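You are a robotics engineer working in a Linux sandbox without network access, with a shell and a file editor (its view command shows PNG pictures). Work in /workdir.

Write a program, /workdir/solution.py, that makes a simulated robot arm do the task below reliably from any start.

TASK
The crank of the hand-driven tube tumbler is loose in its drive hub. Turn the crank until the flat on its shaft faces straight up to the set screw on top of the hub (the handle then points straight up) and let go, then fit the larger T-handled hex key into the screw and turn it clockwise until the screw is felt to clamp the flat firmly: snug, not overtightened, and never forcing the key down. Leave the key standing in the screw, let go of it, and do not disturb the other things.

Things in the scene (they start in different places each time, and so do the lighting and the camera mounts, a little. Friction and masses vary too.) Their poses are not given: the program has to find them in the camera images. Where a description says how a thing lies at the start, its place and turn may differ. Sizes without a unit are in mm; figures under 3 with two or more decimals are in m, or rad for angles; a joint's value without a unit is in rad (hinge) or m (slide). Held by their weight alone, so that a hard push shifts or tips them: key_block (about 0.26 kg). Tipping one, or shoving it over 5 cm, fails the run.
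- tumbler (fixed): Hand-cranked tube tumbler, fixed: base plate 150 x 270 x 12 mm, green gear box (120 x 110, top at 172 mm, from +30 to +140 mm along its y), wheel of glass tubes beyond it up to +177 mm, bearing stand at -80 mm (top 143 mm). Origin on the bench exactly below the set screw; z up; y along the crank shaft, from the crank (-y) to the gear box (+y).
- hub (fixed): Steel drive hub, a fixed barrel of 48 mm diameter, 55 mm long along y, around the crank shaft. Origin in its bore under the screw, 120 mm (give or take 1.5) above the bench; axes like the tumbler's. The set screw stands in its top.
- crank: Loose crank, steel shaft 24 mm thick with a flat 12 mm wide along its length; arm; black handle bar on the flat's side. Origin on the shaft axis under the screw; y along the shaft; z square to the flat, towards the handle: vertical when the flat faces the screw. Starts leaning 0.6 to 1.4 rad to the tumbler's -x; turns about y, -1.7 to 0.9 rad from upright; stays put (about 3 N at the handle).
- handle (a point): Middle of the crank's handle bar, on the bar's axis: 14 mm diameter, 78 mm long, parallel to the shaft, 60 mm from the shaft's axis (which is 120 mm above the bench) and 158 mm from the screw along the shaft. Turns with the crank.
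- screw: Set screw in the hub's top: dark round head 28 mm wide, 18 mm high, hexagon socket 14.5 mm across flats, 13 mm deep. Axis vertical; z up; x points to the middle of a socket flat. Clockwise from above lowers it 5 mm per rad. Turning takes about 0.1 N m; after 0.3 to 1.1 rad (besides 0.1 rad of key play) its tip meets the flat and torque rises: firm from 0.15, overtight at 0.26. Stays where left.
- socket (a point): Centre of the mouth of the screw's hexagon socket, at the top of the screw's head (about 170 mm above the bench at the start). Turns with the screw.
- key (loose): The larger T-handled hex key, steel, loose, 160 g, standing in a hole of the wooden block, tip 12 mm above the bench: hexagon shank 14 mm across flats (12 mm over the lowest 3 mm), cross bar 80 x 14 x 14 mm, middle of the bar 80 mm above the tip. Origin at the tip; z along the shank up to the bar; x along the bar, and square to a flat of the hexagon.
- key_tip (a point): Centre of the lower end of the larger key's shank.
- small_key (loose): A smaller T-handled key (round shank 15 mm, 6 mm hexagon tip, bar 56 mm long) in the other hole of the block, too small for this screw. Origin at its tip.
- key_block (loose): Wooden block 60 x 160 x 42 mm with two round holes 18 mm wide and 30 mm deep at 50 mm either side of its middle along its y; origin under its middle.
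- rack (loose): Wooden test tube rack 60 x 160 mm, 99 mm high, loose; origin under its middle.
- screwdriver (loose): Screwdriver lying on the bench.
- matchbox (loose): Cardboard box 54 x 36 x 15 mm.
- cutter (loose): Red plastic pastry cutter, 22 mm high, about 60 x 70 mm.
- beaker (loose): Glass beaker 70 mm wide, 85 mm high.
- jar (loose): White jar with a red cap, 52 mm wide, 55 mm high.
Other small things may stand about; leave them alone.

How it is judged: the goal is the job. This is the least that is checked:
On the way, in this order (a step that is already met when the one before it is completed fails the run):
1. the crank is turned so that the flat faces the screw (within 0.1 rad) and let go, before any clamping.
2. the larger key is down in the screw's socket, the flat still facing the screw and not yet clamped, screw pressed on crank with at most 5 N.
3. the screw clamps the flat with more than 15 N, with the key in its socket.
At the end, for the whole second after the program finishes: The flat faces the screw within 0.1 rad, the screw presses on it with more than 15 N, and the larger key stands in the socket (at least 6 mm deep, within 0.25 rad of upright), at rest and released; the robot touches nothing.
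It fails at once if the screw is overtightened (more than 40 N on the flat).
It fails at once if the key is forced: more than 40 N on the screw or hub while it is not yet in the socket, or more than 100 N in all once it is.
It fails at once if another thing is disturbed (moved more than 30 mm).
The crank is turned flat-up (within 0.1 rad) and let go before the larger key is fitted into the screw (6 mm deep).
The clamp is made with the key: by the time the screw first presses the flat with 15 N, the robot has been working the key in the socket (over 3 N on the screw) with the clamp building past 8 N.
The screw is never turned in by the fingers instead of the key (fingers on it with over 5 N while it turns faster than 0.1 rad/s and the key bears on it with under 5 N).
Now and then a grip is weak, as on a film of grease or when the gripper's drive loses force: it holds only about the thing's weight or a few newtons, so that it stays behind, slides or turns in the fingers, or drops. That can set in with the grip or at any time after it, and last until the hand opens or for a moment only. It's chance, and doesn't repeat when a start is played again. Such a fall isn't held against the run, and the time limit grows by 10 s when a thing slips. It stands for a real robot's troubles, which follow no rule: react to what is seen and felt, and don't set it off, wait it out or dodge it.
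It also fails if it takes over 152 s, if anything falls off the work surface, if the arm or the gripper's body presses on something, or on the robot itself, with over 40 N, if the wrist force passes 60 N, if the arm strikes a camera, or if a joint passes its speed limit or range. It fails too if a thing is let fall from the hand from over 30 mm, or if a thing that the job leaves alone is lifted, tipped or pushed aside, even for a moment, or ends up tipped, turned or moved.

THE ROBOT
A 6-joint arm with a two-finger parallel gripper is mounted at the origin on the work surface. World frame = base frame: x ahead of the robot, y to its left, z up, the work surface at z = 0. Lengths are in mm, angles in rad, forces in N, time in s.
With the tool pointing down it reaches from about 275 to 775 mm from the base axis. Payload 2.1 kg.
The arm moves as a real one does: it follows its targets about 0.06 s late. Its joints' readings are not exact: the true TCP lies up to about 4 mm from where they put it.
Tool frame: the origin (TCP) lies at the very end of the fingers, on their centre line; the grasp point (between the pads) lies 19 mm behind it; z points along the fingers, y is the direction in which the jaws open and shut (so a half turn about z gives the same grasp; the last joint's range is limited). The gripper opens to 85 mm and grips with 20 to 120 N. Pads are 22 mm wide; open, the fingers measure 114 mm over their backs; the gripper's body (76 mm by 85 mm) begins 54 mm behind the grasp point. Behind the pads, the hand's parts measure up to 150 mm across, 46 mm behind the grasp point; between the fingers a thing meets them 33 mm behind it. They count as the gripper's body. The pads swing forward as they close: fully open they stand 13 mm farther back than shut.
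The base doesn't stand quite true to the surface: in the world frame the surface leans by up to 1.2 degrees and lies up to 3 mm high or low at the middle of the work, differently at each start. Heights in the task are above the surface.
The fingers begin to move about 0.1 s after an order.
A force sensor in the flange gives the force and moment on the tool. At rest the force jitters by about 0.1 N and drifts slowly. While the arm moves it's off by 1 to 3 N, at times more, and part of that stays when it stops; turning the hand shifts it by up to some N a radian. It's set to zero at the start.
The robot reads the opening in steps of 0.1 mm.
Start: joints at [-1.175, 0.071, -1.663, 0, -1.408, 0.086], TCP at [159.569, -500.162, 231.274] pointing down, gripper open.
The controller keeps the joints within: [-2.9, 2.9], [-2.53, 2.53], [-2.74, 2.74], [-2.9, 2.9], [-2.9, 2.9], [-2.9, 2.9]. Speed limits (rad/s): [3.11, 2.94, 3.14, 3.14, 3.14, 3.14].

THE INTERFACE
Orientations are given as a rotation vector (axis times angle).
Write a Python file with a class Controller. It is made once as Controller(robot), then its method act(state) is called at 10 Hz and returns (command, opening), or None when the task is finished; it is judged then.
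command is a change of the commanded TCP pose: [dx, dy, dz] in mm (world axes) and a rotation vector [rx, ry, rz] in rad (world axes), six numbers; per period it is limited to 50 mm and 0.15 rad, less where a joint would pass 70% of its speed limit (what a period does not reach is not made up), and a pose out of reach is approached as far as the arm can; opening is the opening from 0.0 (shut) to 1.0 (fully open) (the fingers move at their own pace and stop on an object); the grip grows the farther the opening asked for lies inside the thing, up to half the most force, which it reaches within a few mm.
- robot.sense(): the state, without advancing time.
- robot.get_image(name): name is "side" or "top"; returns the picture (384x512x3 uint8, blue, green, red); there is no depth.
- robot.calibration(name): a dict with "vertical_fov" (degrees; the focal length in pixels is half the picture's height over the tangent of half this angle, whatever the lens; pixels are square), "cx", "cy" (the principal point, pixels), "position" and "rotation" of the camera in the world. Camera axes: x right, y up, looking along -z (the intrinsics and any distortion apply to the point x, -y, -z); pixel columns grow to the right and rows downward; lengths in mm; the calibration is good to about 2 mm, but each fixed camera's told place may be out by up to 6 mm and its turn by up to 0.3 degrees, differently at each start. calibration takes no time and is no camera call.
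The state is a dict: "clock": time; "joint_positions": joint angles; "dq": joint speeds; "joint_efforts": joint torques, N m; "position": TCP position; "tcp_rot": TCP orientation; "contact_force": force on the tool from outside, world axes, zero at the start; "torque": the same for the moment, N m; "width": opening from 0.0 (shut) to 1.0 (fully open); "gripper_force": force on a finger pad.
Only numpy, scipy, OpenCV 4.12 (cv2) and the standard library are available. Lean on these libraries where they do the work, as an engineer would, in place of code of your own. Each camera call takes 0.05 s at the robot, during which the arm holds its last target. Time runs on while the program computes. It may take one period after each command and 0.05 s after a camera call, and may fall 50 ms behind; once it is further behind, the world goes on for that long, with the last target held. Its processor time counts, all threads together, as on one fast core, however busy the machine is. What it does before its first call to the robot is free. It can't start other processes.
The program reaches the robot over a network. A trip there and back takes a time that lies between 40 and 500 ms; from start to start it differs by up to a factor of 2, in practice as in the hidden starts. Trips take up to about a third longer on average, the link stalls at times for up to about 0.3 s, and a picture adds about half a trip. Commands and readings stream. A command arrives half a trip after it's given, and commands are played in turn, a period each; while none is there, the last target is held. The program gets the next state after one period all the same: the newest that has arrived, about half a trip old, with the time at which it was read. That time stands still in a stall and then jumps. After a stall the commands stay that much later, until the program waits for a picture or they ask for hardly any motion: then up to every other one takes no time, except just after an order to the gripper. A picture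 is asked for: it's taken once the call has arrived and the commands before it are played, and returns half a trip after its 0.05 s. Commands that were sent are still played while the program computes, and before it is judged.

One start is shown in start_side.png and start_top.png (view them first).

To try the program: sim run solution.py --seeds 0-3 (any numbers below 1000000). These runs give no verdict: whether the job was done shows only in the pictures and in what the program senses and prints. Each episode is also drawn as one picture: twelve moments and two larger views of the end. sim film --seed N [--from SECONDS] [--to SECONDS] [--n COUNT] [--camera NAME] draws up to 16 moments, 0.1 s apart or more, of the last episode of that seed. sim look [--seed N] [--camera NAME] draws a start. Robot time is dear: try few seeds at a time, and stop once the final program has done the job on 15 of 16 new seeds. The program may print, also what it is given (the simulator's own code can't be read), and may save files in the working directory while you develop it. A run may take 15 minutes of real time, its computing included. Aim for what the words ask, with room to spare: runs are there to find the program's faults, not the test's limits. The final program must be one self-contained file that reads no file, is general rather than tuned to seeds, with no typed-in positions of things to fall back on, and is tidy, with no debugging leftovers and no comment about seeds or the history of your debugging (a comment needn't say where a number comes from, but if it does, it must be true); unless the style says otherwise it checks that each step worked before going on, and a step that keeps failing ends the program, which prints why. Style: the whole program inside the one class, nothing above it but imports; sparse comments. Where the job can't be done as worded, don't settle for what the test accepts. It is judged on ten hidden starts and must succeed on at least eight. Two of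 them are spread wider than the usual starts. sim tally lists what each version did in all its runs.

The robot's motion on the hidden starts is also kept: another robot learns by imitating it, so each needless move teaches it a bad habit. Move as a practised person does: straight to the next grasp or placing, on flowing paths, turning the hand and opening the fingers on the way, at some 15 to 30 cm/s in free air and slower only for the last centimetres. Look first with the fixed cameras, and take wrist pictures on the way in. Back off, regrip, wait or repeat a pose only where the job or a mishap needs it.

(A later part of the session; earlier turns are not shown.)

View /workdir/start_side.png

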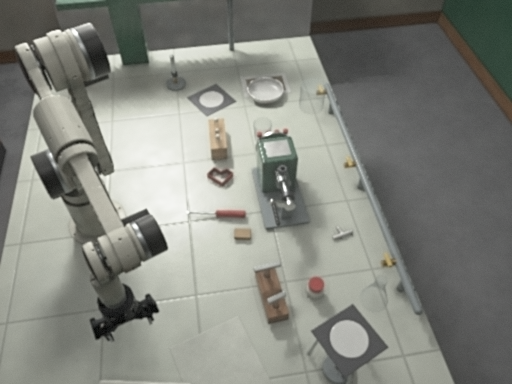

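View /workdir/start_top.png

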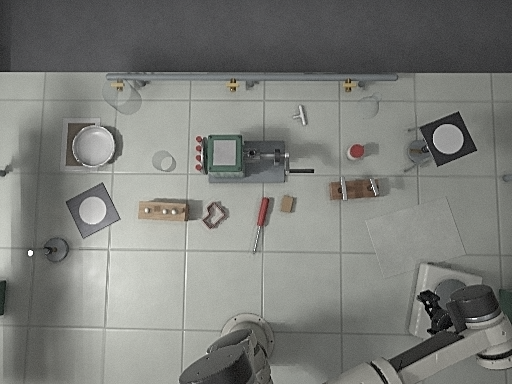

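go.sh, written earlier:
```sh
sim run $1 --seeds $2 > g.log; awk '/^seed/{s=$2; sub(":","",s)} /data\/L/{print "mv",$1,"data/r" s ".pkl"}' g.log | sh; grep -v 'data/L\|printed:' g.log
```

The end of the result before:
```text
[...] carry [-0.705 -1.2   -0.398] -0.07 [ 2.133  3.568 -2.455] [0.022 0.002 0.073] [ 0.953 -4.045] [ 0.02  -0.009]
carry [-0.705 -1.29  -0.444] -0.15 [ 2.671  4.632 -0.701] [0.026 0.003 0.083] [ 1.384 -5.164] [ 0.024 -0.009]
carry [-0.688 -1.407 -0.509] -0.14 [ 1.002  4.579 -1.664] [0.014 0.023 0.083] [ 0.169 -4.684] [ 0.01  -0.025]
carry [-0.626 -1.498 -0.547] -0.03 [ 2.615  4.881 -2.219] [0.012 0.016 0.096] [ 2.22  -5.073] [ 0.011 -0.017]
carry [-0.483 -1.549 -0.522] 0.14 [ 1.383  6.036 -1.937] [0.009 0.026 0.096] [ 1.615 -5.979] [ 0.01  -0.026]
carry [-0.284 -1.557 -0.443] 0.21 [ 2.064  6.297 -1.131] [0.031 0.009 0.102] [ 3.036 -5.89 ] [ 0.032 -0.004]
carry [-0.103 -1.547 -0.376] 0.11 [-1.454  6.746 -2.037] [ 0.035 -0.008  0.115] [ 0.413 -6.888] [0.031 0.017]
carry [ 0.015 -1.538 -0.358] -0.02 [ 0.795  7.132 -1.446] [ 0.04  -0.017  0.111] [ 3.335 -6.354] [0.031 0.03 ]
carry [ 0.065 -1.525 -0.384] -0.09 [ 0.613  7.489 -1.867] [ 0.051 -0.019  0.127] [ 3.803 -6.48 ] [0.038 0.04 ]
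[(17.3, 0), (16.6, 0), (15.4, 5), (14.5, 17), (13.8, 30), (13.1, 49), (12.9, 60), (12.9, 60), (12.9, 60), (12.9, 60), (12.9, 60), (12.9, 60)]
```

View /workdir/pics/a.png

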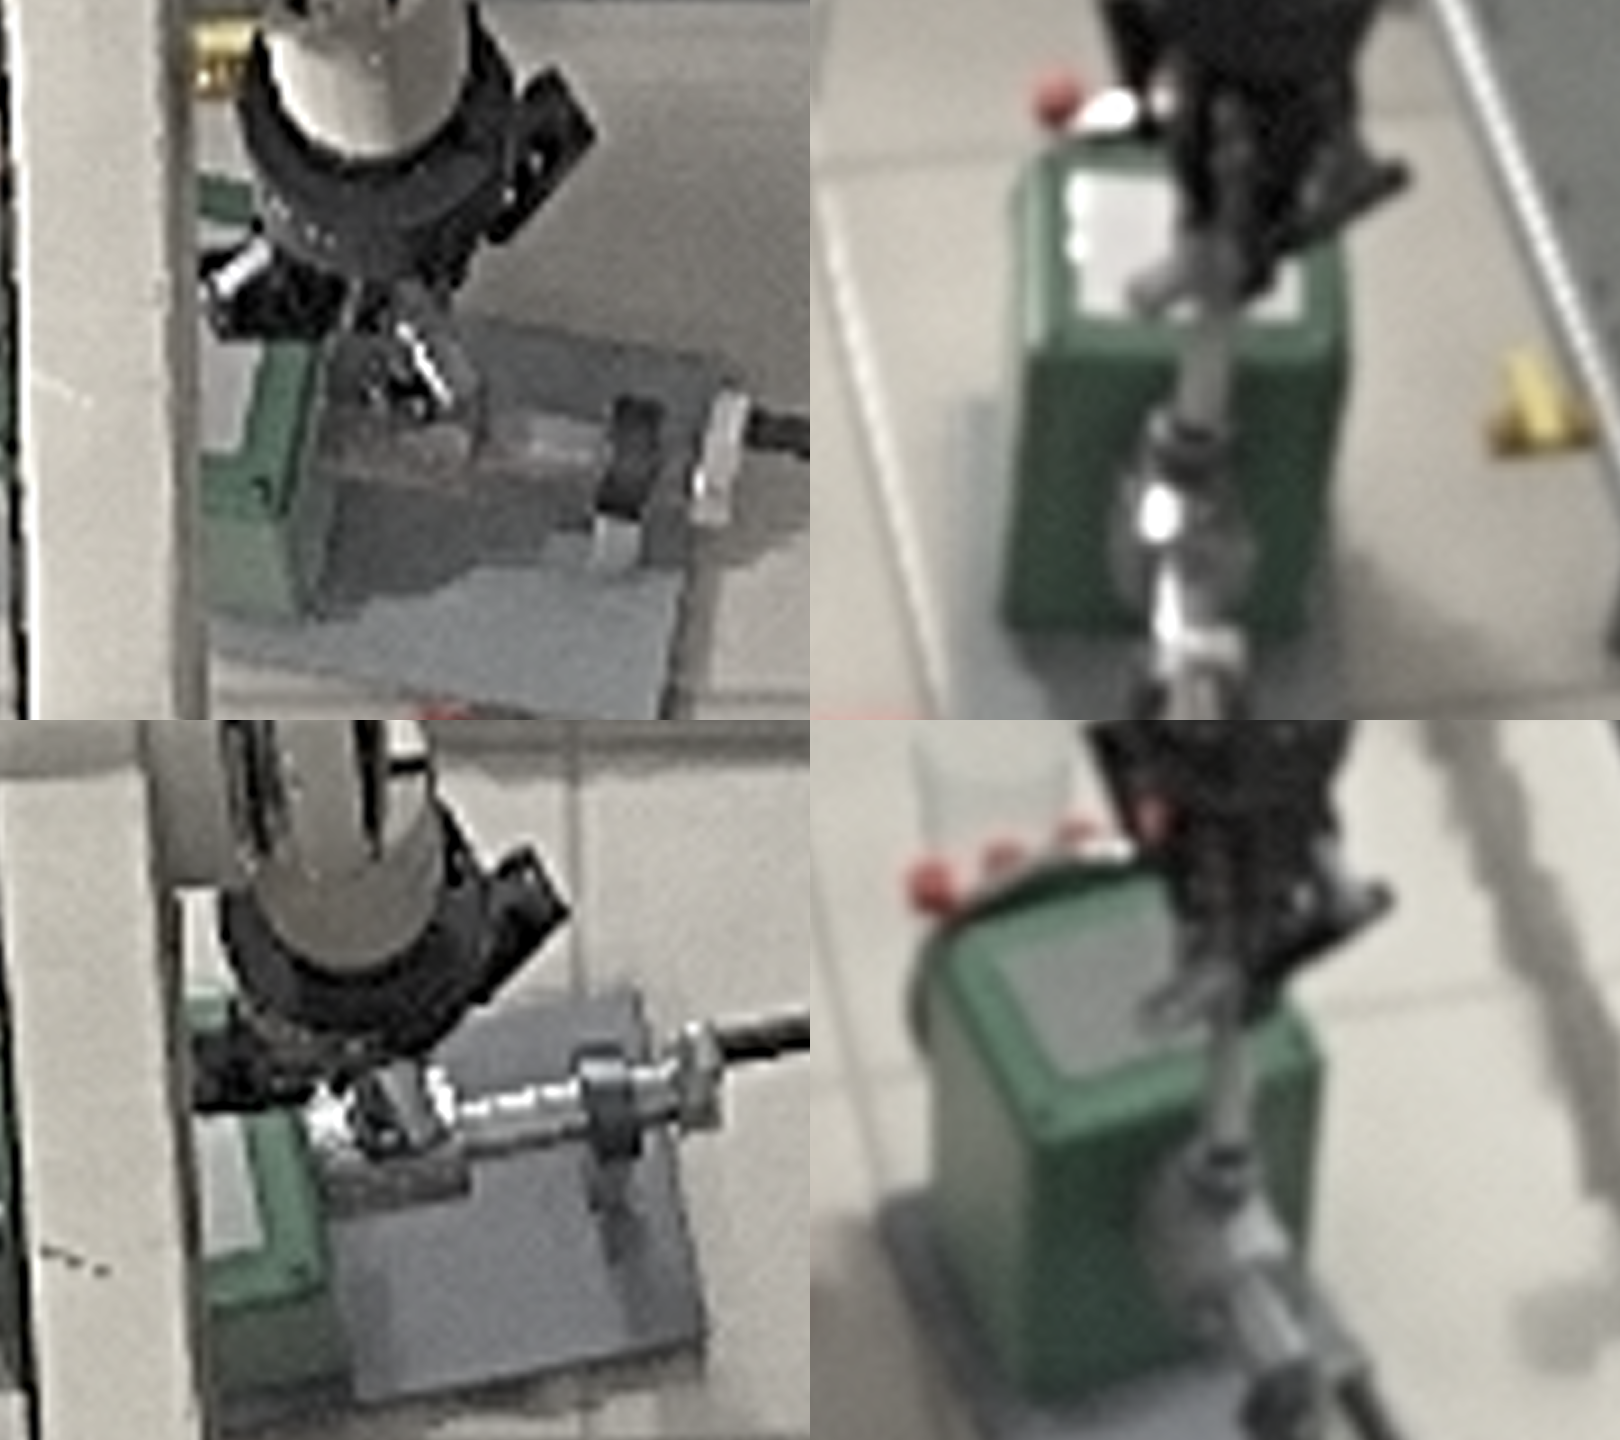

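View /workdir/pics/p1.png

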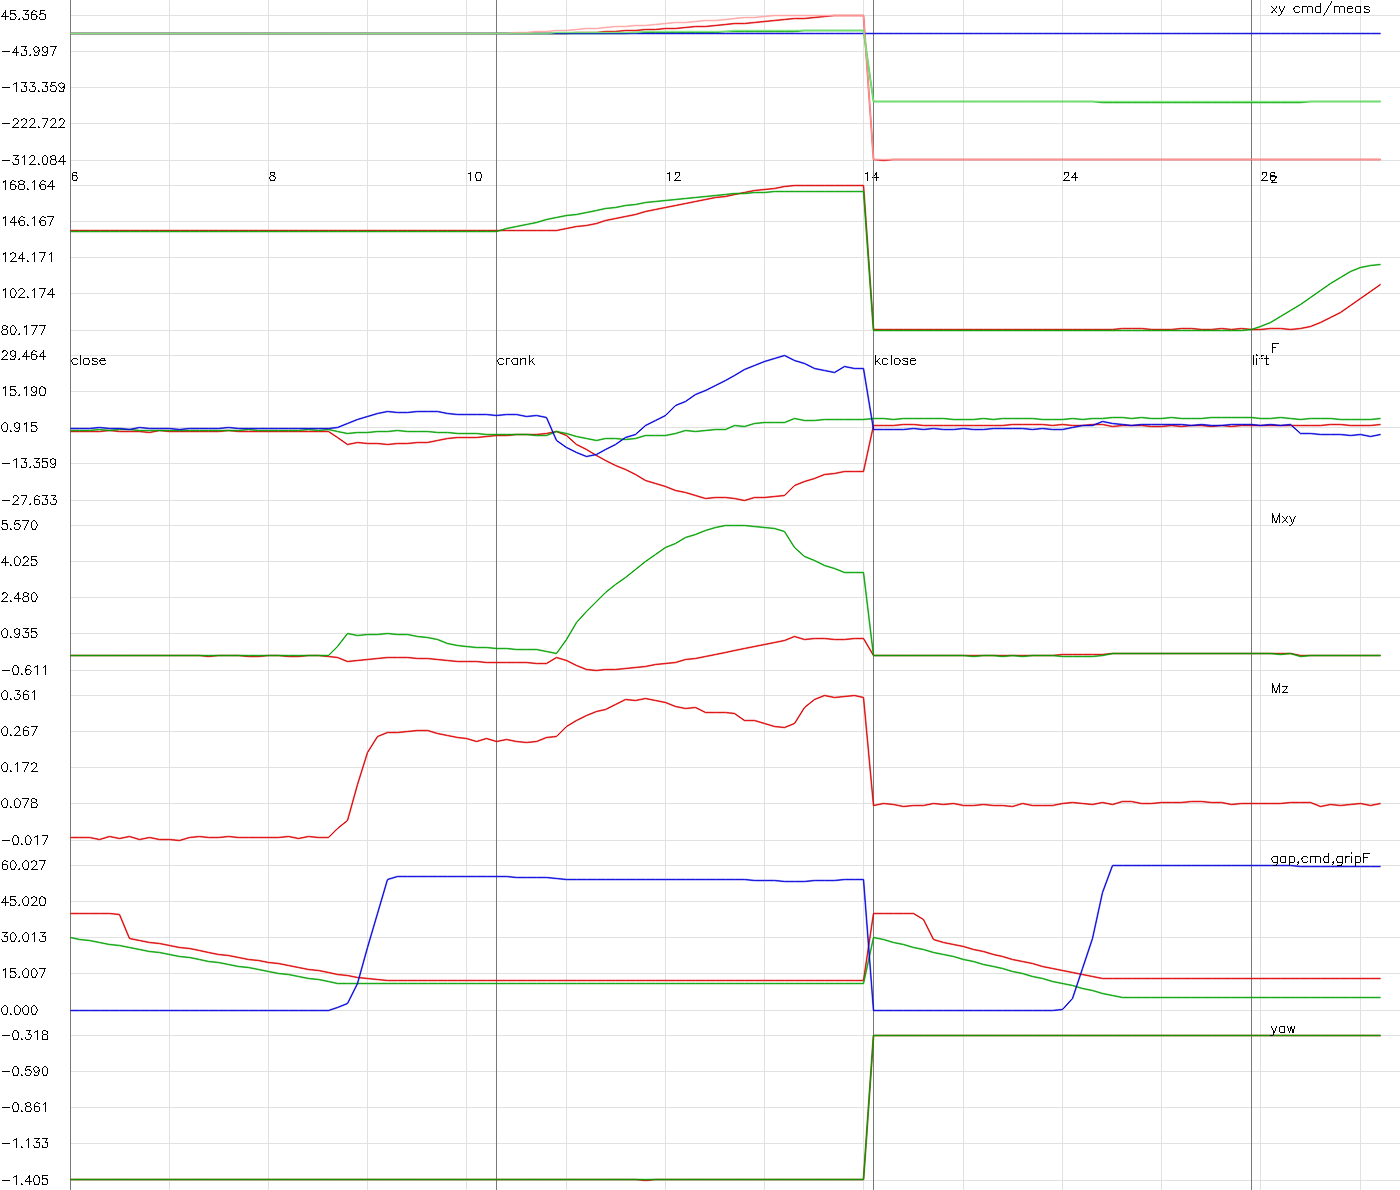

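```bash
cd /workdir; cat > t5.py <<'E'
from util import *
np.set_printoptions(precision=3,suppress=True,linewidth=170)
for i in(0,1):
    log,pics=L(i)
    fr=[l for l in log if (l['tag'] in('go','rel') and l['gripper_force']==0) or l['tag']=='carry']
    x=R.from_rotvec([l['tcp_rot'] for l in fr]).apply([1,0,0]);A=np.c_[x[:,:2],np.ones(len(x))];Y=np.array([np.r_[l['contact_force'],l['torque']] for l in fr])
    c=np.linalg.lstsq(A,Y)[0];print(c,(Y-A@c).std(0))
    print([(round(float(l['gap']),1),round(l['width']*85,1),round(l['gripper_force']),round(float(l['torque'][1]),2)) for l in log if l['tag']=='close'][15:36])
    fr=[l for l in log if l['tag'] in('close','crank')];print('lever',np.polyfit([l['contact_force'][0] for l in fr],[l['torque'][1] for l in fr],1))
E
python3 t5.py
cat > ctl.py <<'E'
    def __init__(self, robot):
        self.robot = robot
        self.job = self.run()
        self.free = []
        self.zero = np.zeros((3, 6))

    def act(self, state):
        self.state = state
        try:
            return next(self.job, None)
        except RuntimeError as why:
            print("Stopped:", why)
            return None

    def run(self):
        self.target = np.array(self.state["position"])
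        self.attitude = Rotation.from_rotvec(self.state["tcp_rot"])
        self.yaw, self.gap = self.hand_yaw(), 85
        lean = self.survey()
        yield from self.turn_crank(lean)
        yield from self.fetch_key()
        yield from self.find_socket()
        yield from self.seat_key()
        yield from self.tighten()
        yield from self.let_go()

    def hand_yaw(self):
        x = Rotation.from_rotvec(self.state["tcp_rot"]).apply([1, 0, 0])
        return np.arctan2(x[1], x[0])

    def reading(self):
        yaw = self.hand_yaw()
        return np.r_[1, np.cos(yaw), np.sin(yaw), self.state["contact_force"], self.state["torque"]]

    def wrench(self):
        reading = self.reading()
        return reading[3:] - reading[:3] @ self.zero

    def side_force(self, lever):
        moment = self.wrench()[3:]
        return np.array([-moment[1], moment[0]]) / lever

    def tare(self):
        free = np.array(self.free)
        self.zero = np.linalg.lstsq(free[:, :3], free[:, 3:], rcond=1e-2)[0]
        self.zero[0] += (free[-4:, 3:] - free[-4:, :3] @ self.zero).mean(0)

    def step(self, target=None):
        target = self.target if target is None else np.array(target, float)
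        attitude = Rotation.from_euler("xz", [np.pi, self.yaw])
        command = np.r_[target - self.target, (attitude * self.attitude.inv()).as_rotvec()]
        self.target, self.attitude = target, attitude
        return command, self.gap / 85

    def travel(self, points, yaw, start_speed=60, end_speed=50, free=True):
        points = np.array([self.target, *points])
        legs = np.r_[0, np.cumsum(np.linalg.norm(np.diff(points, axis=0), axis=1))]
        path = np.array([np.interp(np.linspace(0, legs[-1], int(legs[-1]) + 2), legs, c) for c in points.T]).T
        path = np.pad(path, ((80, 80), (0, 0)), "reflect", reflect_type="odd")
        path = ndimage.gaussian_filter1d(path, 18, axis=0, truncate=2.2)[80:-80]
        s = np.r_[0, np.cumsum(np.linalg.norm(np.diff(path, axis=0), axis=1))]
        speed = np.minimum(280, np.minimum(start_speed + 4 * s, end_speed + 4 * (s[-1] - s)))
        level = np.r_[0, np.cumsum(np.linalg.norm(np.diff(path[:, :2], axis=0), axis=1) + 1e-6)]
        share = level / level[-1]
        yaws = self.yaw + (yaw - self.yaw) * share ** 2 * (3 - 2 * share)
        times = np.r_[0, np.cumsum(np.maximum(np.diff(s) / speed[1:], np.abs(np.diff(yaws)) / 1.2))]
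        for t in np.linspace(0, times[-1], int(times[-1] * 10) + 2)[1:]:
            self.yaw = np.interp(t, times, yaws)
            yield self.step([np.interp(t, times, c) for c in path.T])
            if np.linalg.norm(self.state["position"] - points[0]) > 40:
                self.free.append(self.reading())

    def arrive(self):
        for _ in range(30):
            yield self.step()
            self.free.append(self.reading())
            if np.linalg.norm(self.state["position"] - self.target) < 1.2:
                break
        for _ in range(3):
            yield self.step()
            self.free.append(self.reading())
        self.tare()

    def turn_crank(self, lean):
        frame = self.rot(self.heading)
        across = frame[:, 0]

        def handle(a):
            return self.screw_xy + frame @ [-60 * np.sin(a), -160], 120 + 60 * np.cos(a)

        def grip(a):
            return self.place(*handle(a)) - [0, 0, 16]

        self.tag='go'
        self.gap = 40
        yield from self.travel([grip(lean) + [0, 0, 75], grip(lean)], self.heading - np.pi / 2)
        self.gap = 32
        yield from self.arrive()
        self.tag='close'
        touched = False
        for _ in range(45):
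            self.gap = max(self.gap - 1.2, 13.9)
            yield self.step(self.target + np.clip(grip(lean) - self.target, -1.5, 1.5))
            push = self.side_force(0.19) @ across
            if not touched and (abs(push) > 0.8 or self.state["gripper_force"] > 3):
                touched = True
                felt = self.state["position"][:2] @ across + np.sign(push) * max(85 * self.state["width"] - 14.6, 0) / 2 + push / 8
                xy, z = handle(lean)
                print('lean %.2f felt %.2f'%(lean,felt-grip(lean)[:2]@across),self.base) #D
                self.learn([across @ self.place_rows(xy, z)[:2]], [felt - xy @ across], [0.4])
            if self.state["gripper_force"] > 3 and self.state["width"] * 85 < 14.8:
                break
        self.tag='crank'
        give = 0
        for t in np.linspace(0, 1, int(8 + 12 * abs(lean)))[1:]:
            a = lean + (-0.015 - lean) * t * t * (3 - 2 * t)
            yield self.step(grip(a))
        for _ in range(8):
            yield self.step()
        self.gap = 40
        self.tag='rel'
        for _ in range(3):
            yield self.step()

    def fetch_key(self):
        grip = self.place(self.key_xy, 98) - [0, 0, 20]
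        yield from self.travel([np.r_[self.target[:2], 250], np.r_[grip[:2], 220], grip], self.key_yaw)
        top=self.look('top');print('lean after %.2f %.2f'%self.find_lean(top,self.screw_xy,self.heading)) #D
        self.gap=30
        yield from self.arrive()
        self.tag='kclose'
        for _ in range(40):
            self.gap = max(self.gap - 1.2, 6)
            yield self.step()
            if self.state["gripper_force"] > 50:
                break
        self.tag='carry'
        self.mouth = self.place(self.screw_xy, 172) + [0, 0, 64]
        rise = self.bench_row(self.screw_xy) - self.bench_row(self.key_xy)
        hover = self.mouth + [0, 0, 4 + 2 * np.sqrt(rise @ self.cov @ rise)]
        yield from self.travel([np.r_[grip[:2], 300], np.r_[hover[:2], 305], hover], 0.7, start_speed=30)
        self.look('side');top=self.look('top');print('lean after %.2f %.2f'%self.find_lean(top,self.screw_xy,self.heading)) #D
        yield from self.arrive()
        self.sag = self.state["position"] - self.target

    def press(self, force, rate=0.4):
        surface = self.state["position"][2] - self.sag[2] + self.wrench()[2] / 40
        return self.target[2] + np.clip(0.6 * (surface - force / 10 - self.target[2]), -rate, 1)

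    def centre(self):
        axis = (self.state["position"] - self.sag)[:2] + self.side_force(0.26) / 4
        return self.target[:2] + np.clip(0.3 * (axis - self.target[:2]), -0.8, 0.8)

    def find_socket(self):
        self.tag='down'
        while self.wrench()[2] < 3:
            yield self.step([*self.target[:2], self.press(24)])
            if self.target[2]<self.mouth[2]-30: raise RuntimeError('no contact')
        print('touch',(self.state['position']-self.mouth).round(1)) #D
        for _ in range(6):
            yield self.step([*self.target[:2], self.press(8)])
        self.tag='search'
        middle, level = self.target[:2], self.state["position"][2]
        angle = 0
        while True:
            radius = 0.8 + 0.6 * angle / (2 * np.pi)
            angle += min(0.7 / radius, 0.5)
            yield self.step([*(middle + radius * self.rot(angle)[:, 0]), self.press(8)])
            if self.state["position"][2] < level - 0.7 or np.linalg.norm(self.side_force(0.26)) > 2 + 0.7 * self.wrench()[2]:
                break
            if radius > 7: raise RuntimeError('not found')
        self.tag='centre'
        for _ in range(12):
            yield self.step([*self.centre(), self.press(10)])
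        print('r %.1f mouth'%radius,(self.state['position']-self.mouth).round(1)) #D

    def seat_key(self):
        for _ in range(15):
            yield self.step([*self.centre(), self.press(10)])
        self.tag='align'
        level = self.state["position"][2]
        start = self.yaw
        while self.state["position"][2] > level - 1 and self.wrench()[5] < 0.07 and self.yaw > start - 1.3:
            self.yaw -= 0.02
            yield self.step([*self.centre(), self.press(8)])
        self.tag='sink'
        for _ in range(60):
            yield self.step([*self.centre(), self.press(20)])
        print('yaw %.2f seat'%self.yaw,(self.state['position']-self.mouth).round(1)) #D

    def tighten(self):
        self.tag='turn'
        start = self.yaw
        while self.wrench()[5] < 0.19 and self.yaw > start - 1.8:
            self.yaw -= 0.01
            yield self.step([*self.centre(), self.press(8)])
        self.tag='stop'
        for _ in range(15):
            yield self.step()

    def let_go(self):
        self.tag='open'
        self.gap = 40
        for _ in range(4):
            yield self.step()
        yield from self.travel([self.target + [0, 0, 60]], self.yaw)

E
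sed -i 's/    def learn(self, rows, values, sigma):/&\n        rows = np.array(rows)/' vis.py
cat > hook.py <<'E'


import pickle,time
_C=Controller
class _R:
    def __init__(s,r):s.r=r;s.pics=[]
    def calibration(s,n):return s.r.calibration(n)
    def sense(s):return s.r.sense()
    def get_image(s,n):
        im=s.r.get_image(n);s.pics.append((n,s.c.tag,im,s.r.calibration(n)));return im
class Controller(_C):
    def __init__(s,r):
        super().__init__(_R(r));s.robot.c=s;s.log=[];s.tag=''
    def act(s,st):
        try:out=super().act(st)
        except Exception:
            import traceback;print(traceback.format_exc());out=None
        s.log.append(dict(st,cmd=s.target.copy(),yaw=s.yaw,gap=s.gap,tag=s.tag,raw=s.reading(),contact_force=s.wrench()[:3],torque=s.wrench()[3:]))
        if out is None:
            f='data/L%d.pkl'%(time.time()*1e6);pickle.dump((s.log,s.robot.pics,{k:v for k,v in vars(s).items() if isinstance(v,(np.ndarray,float))}),open(f,'wb'));print(f)
        return out
E
cat > mk.py <<'E'
import re
v=open('vis.py').read();h,b=v.split('class Vis:\n')
s=h+'class Controller:\n'+open('ctl.py').read()+b
open('dev.py','w').write(s+open('hook.py').read())
open('solution.py','w').write(''.join(l for l in s.splitlines(True) if '#D' not in l and 'self.tag=' not in l))
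E
python3 mk.py; sh go.sh dev.py 0-3
```

```text
[[-6.176  3.481  0.497  0.116  0.225 -0.006]
 [-3.901 -5.944 -2.079 -0.202  0.106  0.072]
 [-1.982 -6.778 -2.142 -0.227  0.044  0.07 ]] [0.477 0.524 0.836 0.01  0.012 0.003]
[(19.5, 23.0, 0, -0.1), (18.8, 22.3, 0, -0.1), (18.1, 21.6, 0, 0.07), (17.4, 21.0, 2, 0.52), (16.7, 20.3, 3, 0.84), (16.0, 19.6, 4, 1.15), (15.3, 18.9, 5, 1.48), (14.6, 18.3, 5, 1.77), (13.9, 17.5, 6, 2.05), (13.2, 16.9, 7, 2.23), (12.5, 16.1, 7, 2.28), (11.8, 15.5, 7, 2.43), (11.1, 14.8, 8, 2.49), (11.1, 14.1, 8, 2.48), (11.1, 13.5, 15, 2.4), (11.1, 13.1, 30, 2.17), (11.1, 12.8, 46, 1.93), (11.1, 12.5, 59, 1.77), (11.1, 12.5, 59, 1.63), (11.1, 12.5, 59, 1.5), (11.1, 12.5, 59, 1.39)]
lever [-0.208  0.46 ]
[[ 5.129  1.786  0.768 -0.006 -0.     0.062]
 [-1.915  4.328 -1.825  0.033 -0.002  0.057]
 [-3.319  3.791 -1.944  0.033 -0.001  0.037]] [0.567 0.464 0.789 0.009 0.012 0.005]
[(19.5, 23.1, 0, 0.0), (18.8, 22.5, 0, 0.0), (18.1, 21.8, 0, 0.01), (17.4, 21.1, 0, -0.0), (16.7, 20.4, 0, 0.01), (16.0, 19.7, 0, 0.01), (15.3, 19.2, 0, 0.01), (14.6, 18.3, 0, 0.0), (13.9, 17.5, 0, 0.01), (13.2, 16.8, 0, 0.01), (12.5, 16.2, 0, -0.0), (11.8, 15.4, 0, 0.01), (11.1, 14.7, 1, 0.39), (11.1, 14.2, 3, 0.96), (11.1, 13.5, 11, 0.85), (11.1, 13.1, 26, 0.89), (11.1, 12.7, 40, 0.89), (11.1, 12.3, 54, 0.94), (11.1, 12.3, 55, 0.9), (11.1, 12.3, 55, 0.89), (11.1, 12.3, 55, 0.83)]
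lever [-0.212 -0.126]
seed 0: ran (58.96 s, 0.26 s of it while the program computed)
  peaks (forces smoothed over 0.04 s; joint_speed as a share of its limit): {'wrist_N': 17.37, 'joint_speed': 0.45}
    lean 1.02 felt -3.74 [3.5 3.5]
    lean after 0.00 0.41
    lean after -0.01 0.41
    touch [ 0.1 -0.2 -1.2]
    r 2.9 mouth [-1.3  2.2 -3.9]
    yaw -0.14 seat [  0.8   1.4 -14.2]
seed 1: ran (79.96 s, 0.28 s of it while the program computed)
  peaks (forces smoothed over 0.04 s; joint_speed as a share of its limit): {'wrist_N': 22.57, 'joint_speed': 0.47}
    lean 0.90 felt -0.80 [-4.5  9. ]
    lean after -0.01 0.58
    lean after -0.01 0.58
    touch [ 0.1 -0.1 -6.1]
    r 4.8 mouth [-0.6 -0.5 -6.4]
    yaw -0.60 seat [ 1.3  0.5 -6.5]
seed 2: ran (66.36 s, 0.28 s of it while the program computed)
  peaks (forces smoothed over 0.04 s; joint_speed as a share of its limit): {'wrist_N': 14.39, 'joint_speed': 0.49}
    lean 0.64 felt -3.61 [5.5 1.5]
    lean after -0.01 0.55
    lean after -0.01 0.54
    touch [ 0.1 -0.2  3.9]
    r 2.0 mouth [ 0.3 -1.2  1.6]
    yaw -0.60 seat [-0.3 -1.7  0.3]
seed 3: ran (63.59 s, 0.31 s of it while the program computed)
  peaks (forces smoothed over 0.04 s; joint_speed as a share of its limit): {'wrist_N': 27.1, 'joint_speed': 0.52}
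    lean 1.22 felt -3.28 [-0.5 -3.5]
    lean after -0.01 0.40
    lean after -0.01 0.49
    touch [ 0.2 -0.2  3.1]
    r 0.9 mouth [-0.2  0.   0.4]
    yaw -0.60 seat [-0.6 -0.1 -0. ]
seed 0 drawn, picture: /workdir/pics/film_42_0.png
seed 1 drawn, picture: /workdir/pics/film_42_1.png
seed 2 drawn, picture: /workdir/pics/film_42_2.png
seed 3 drawn, picture: /workdir/pics/film_42_3.png
4 run
```

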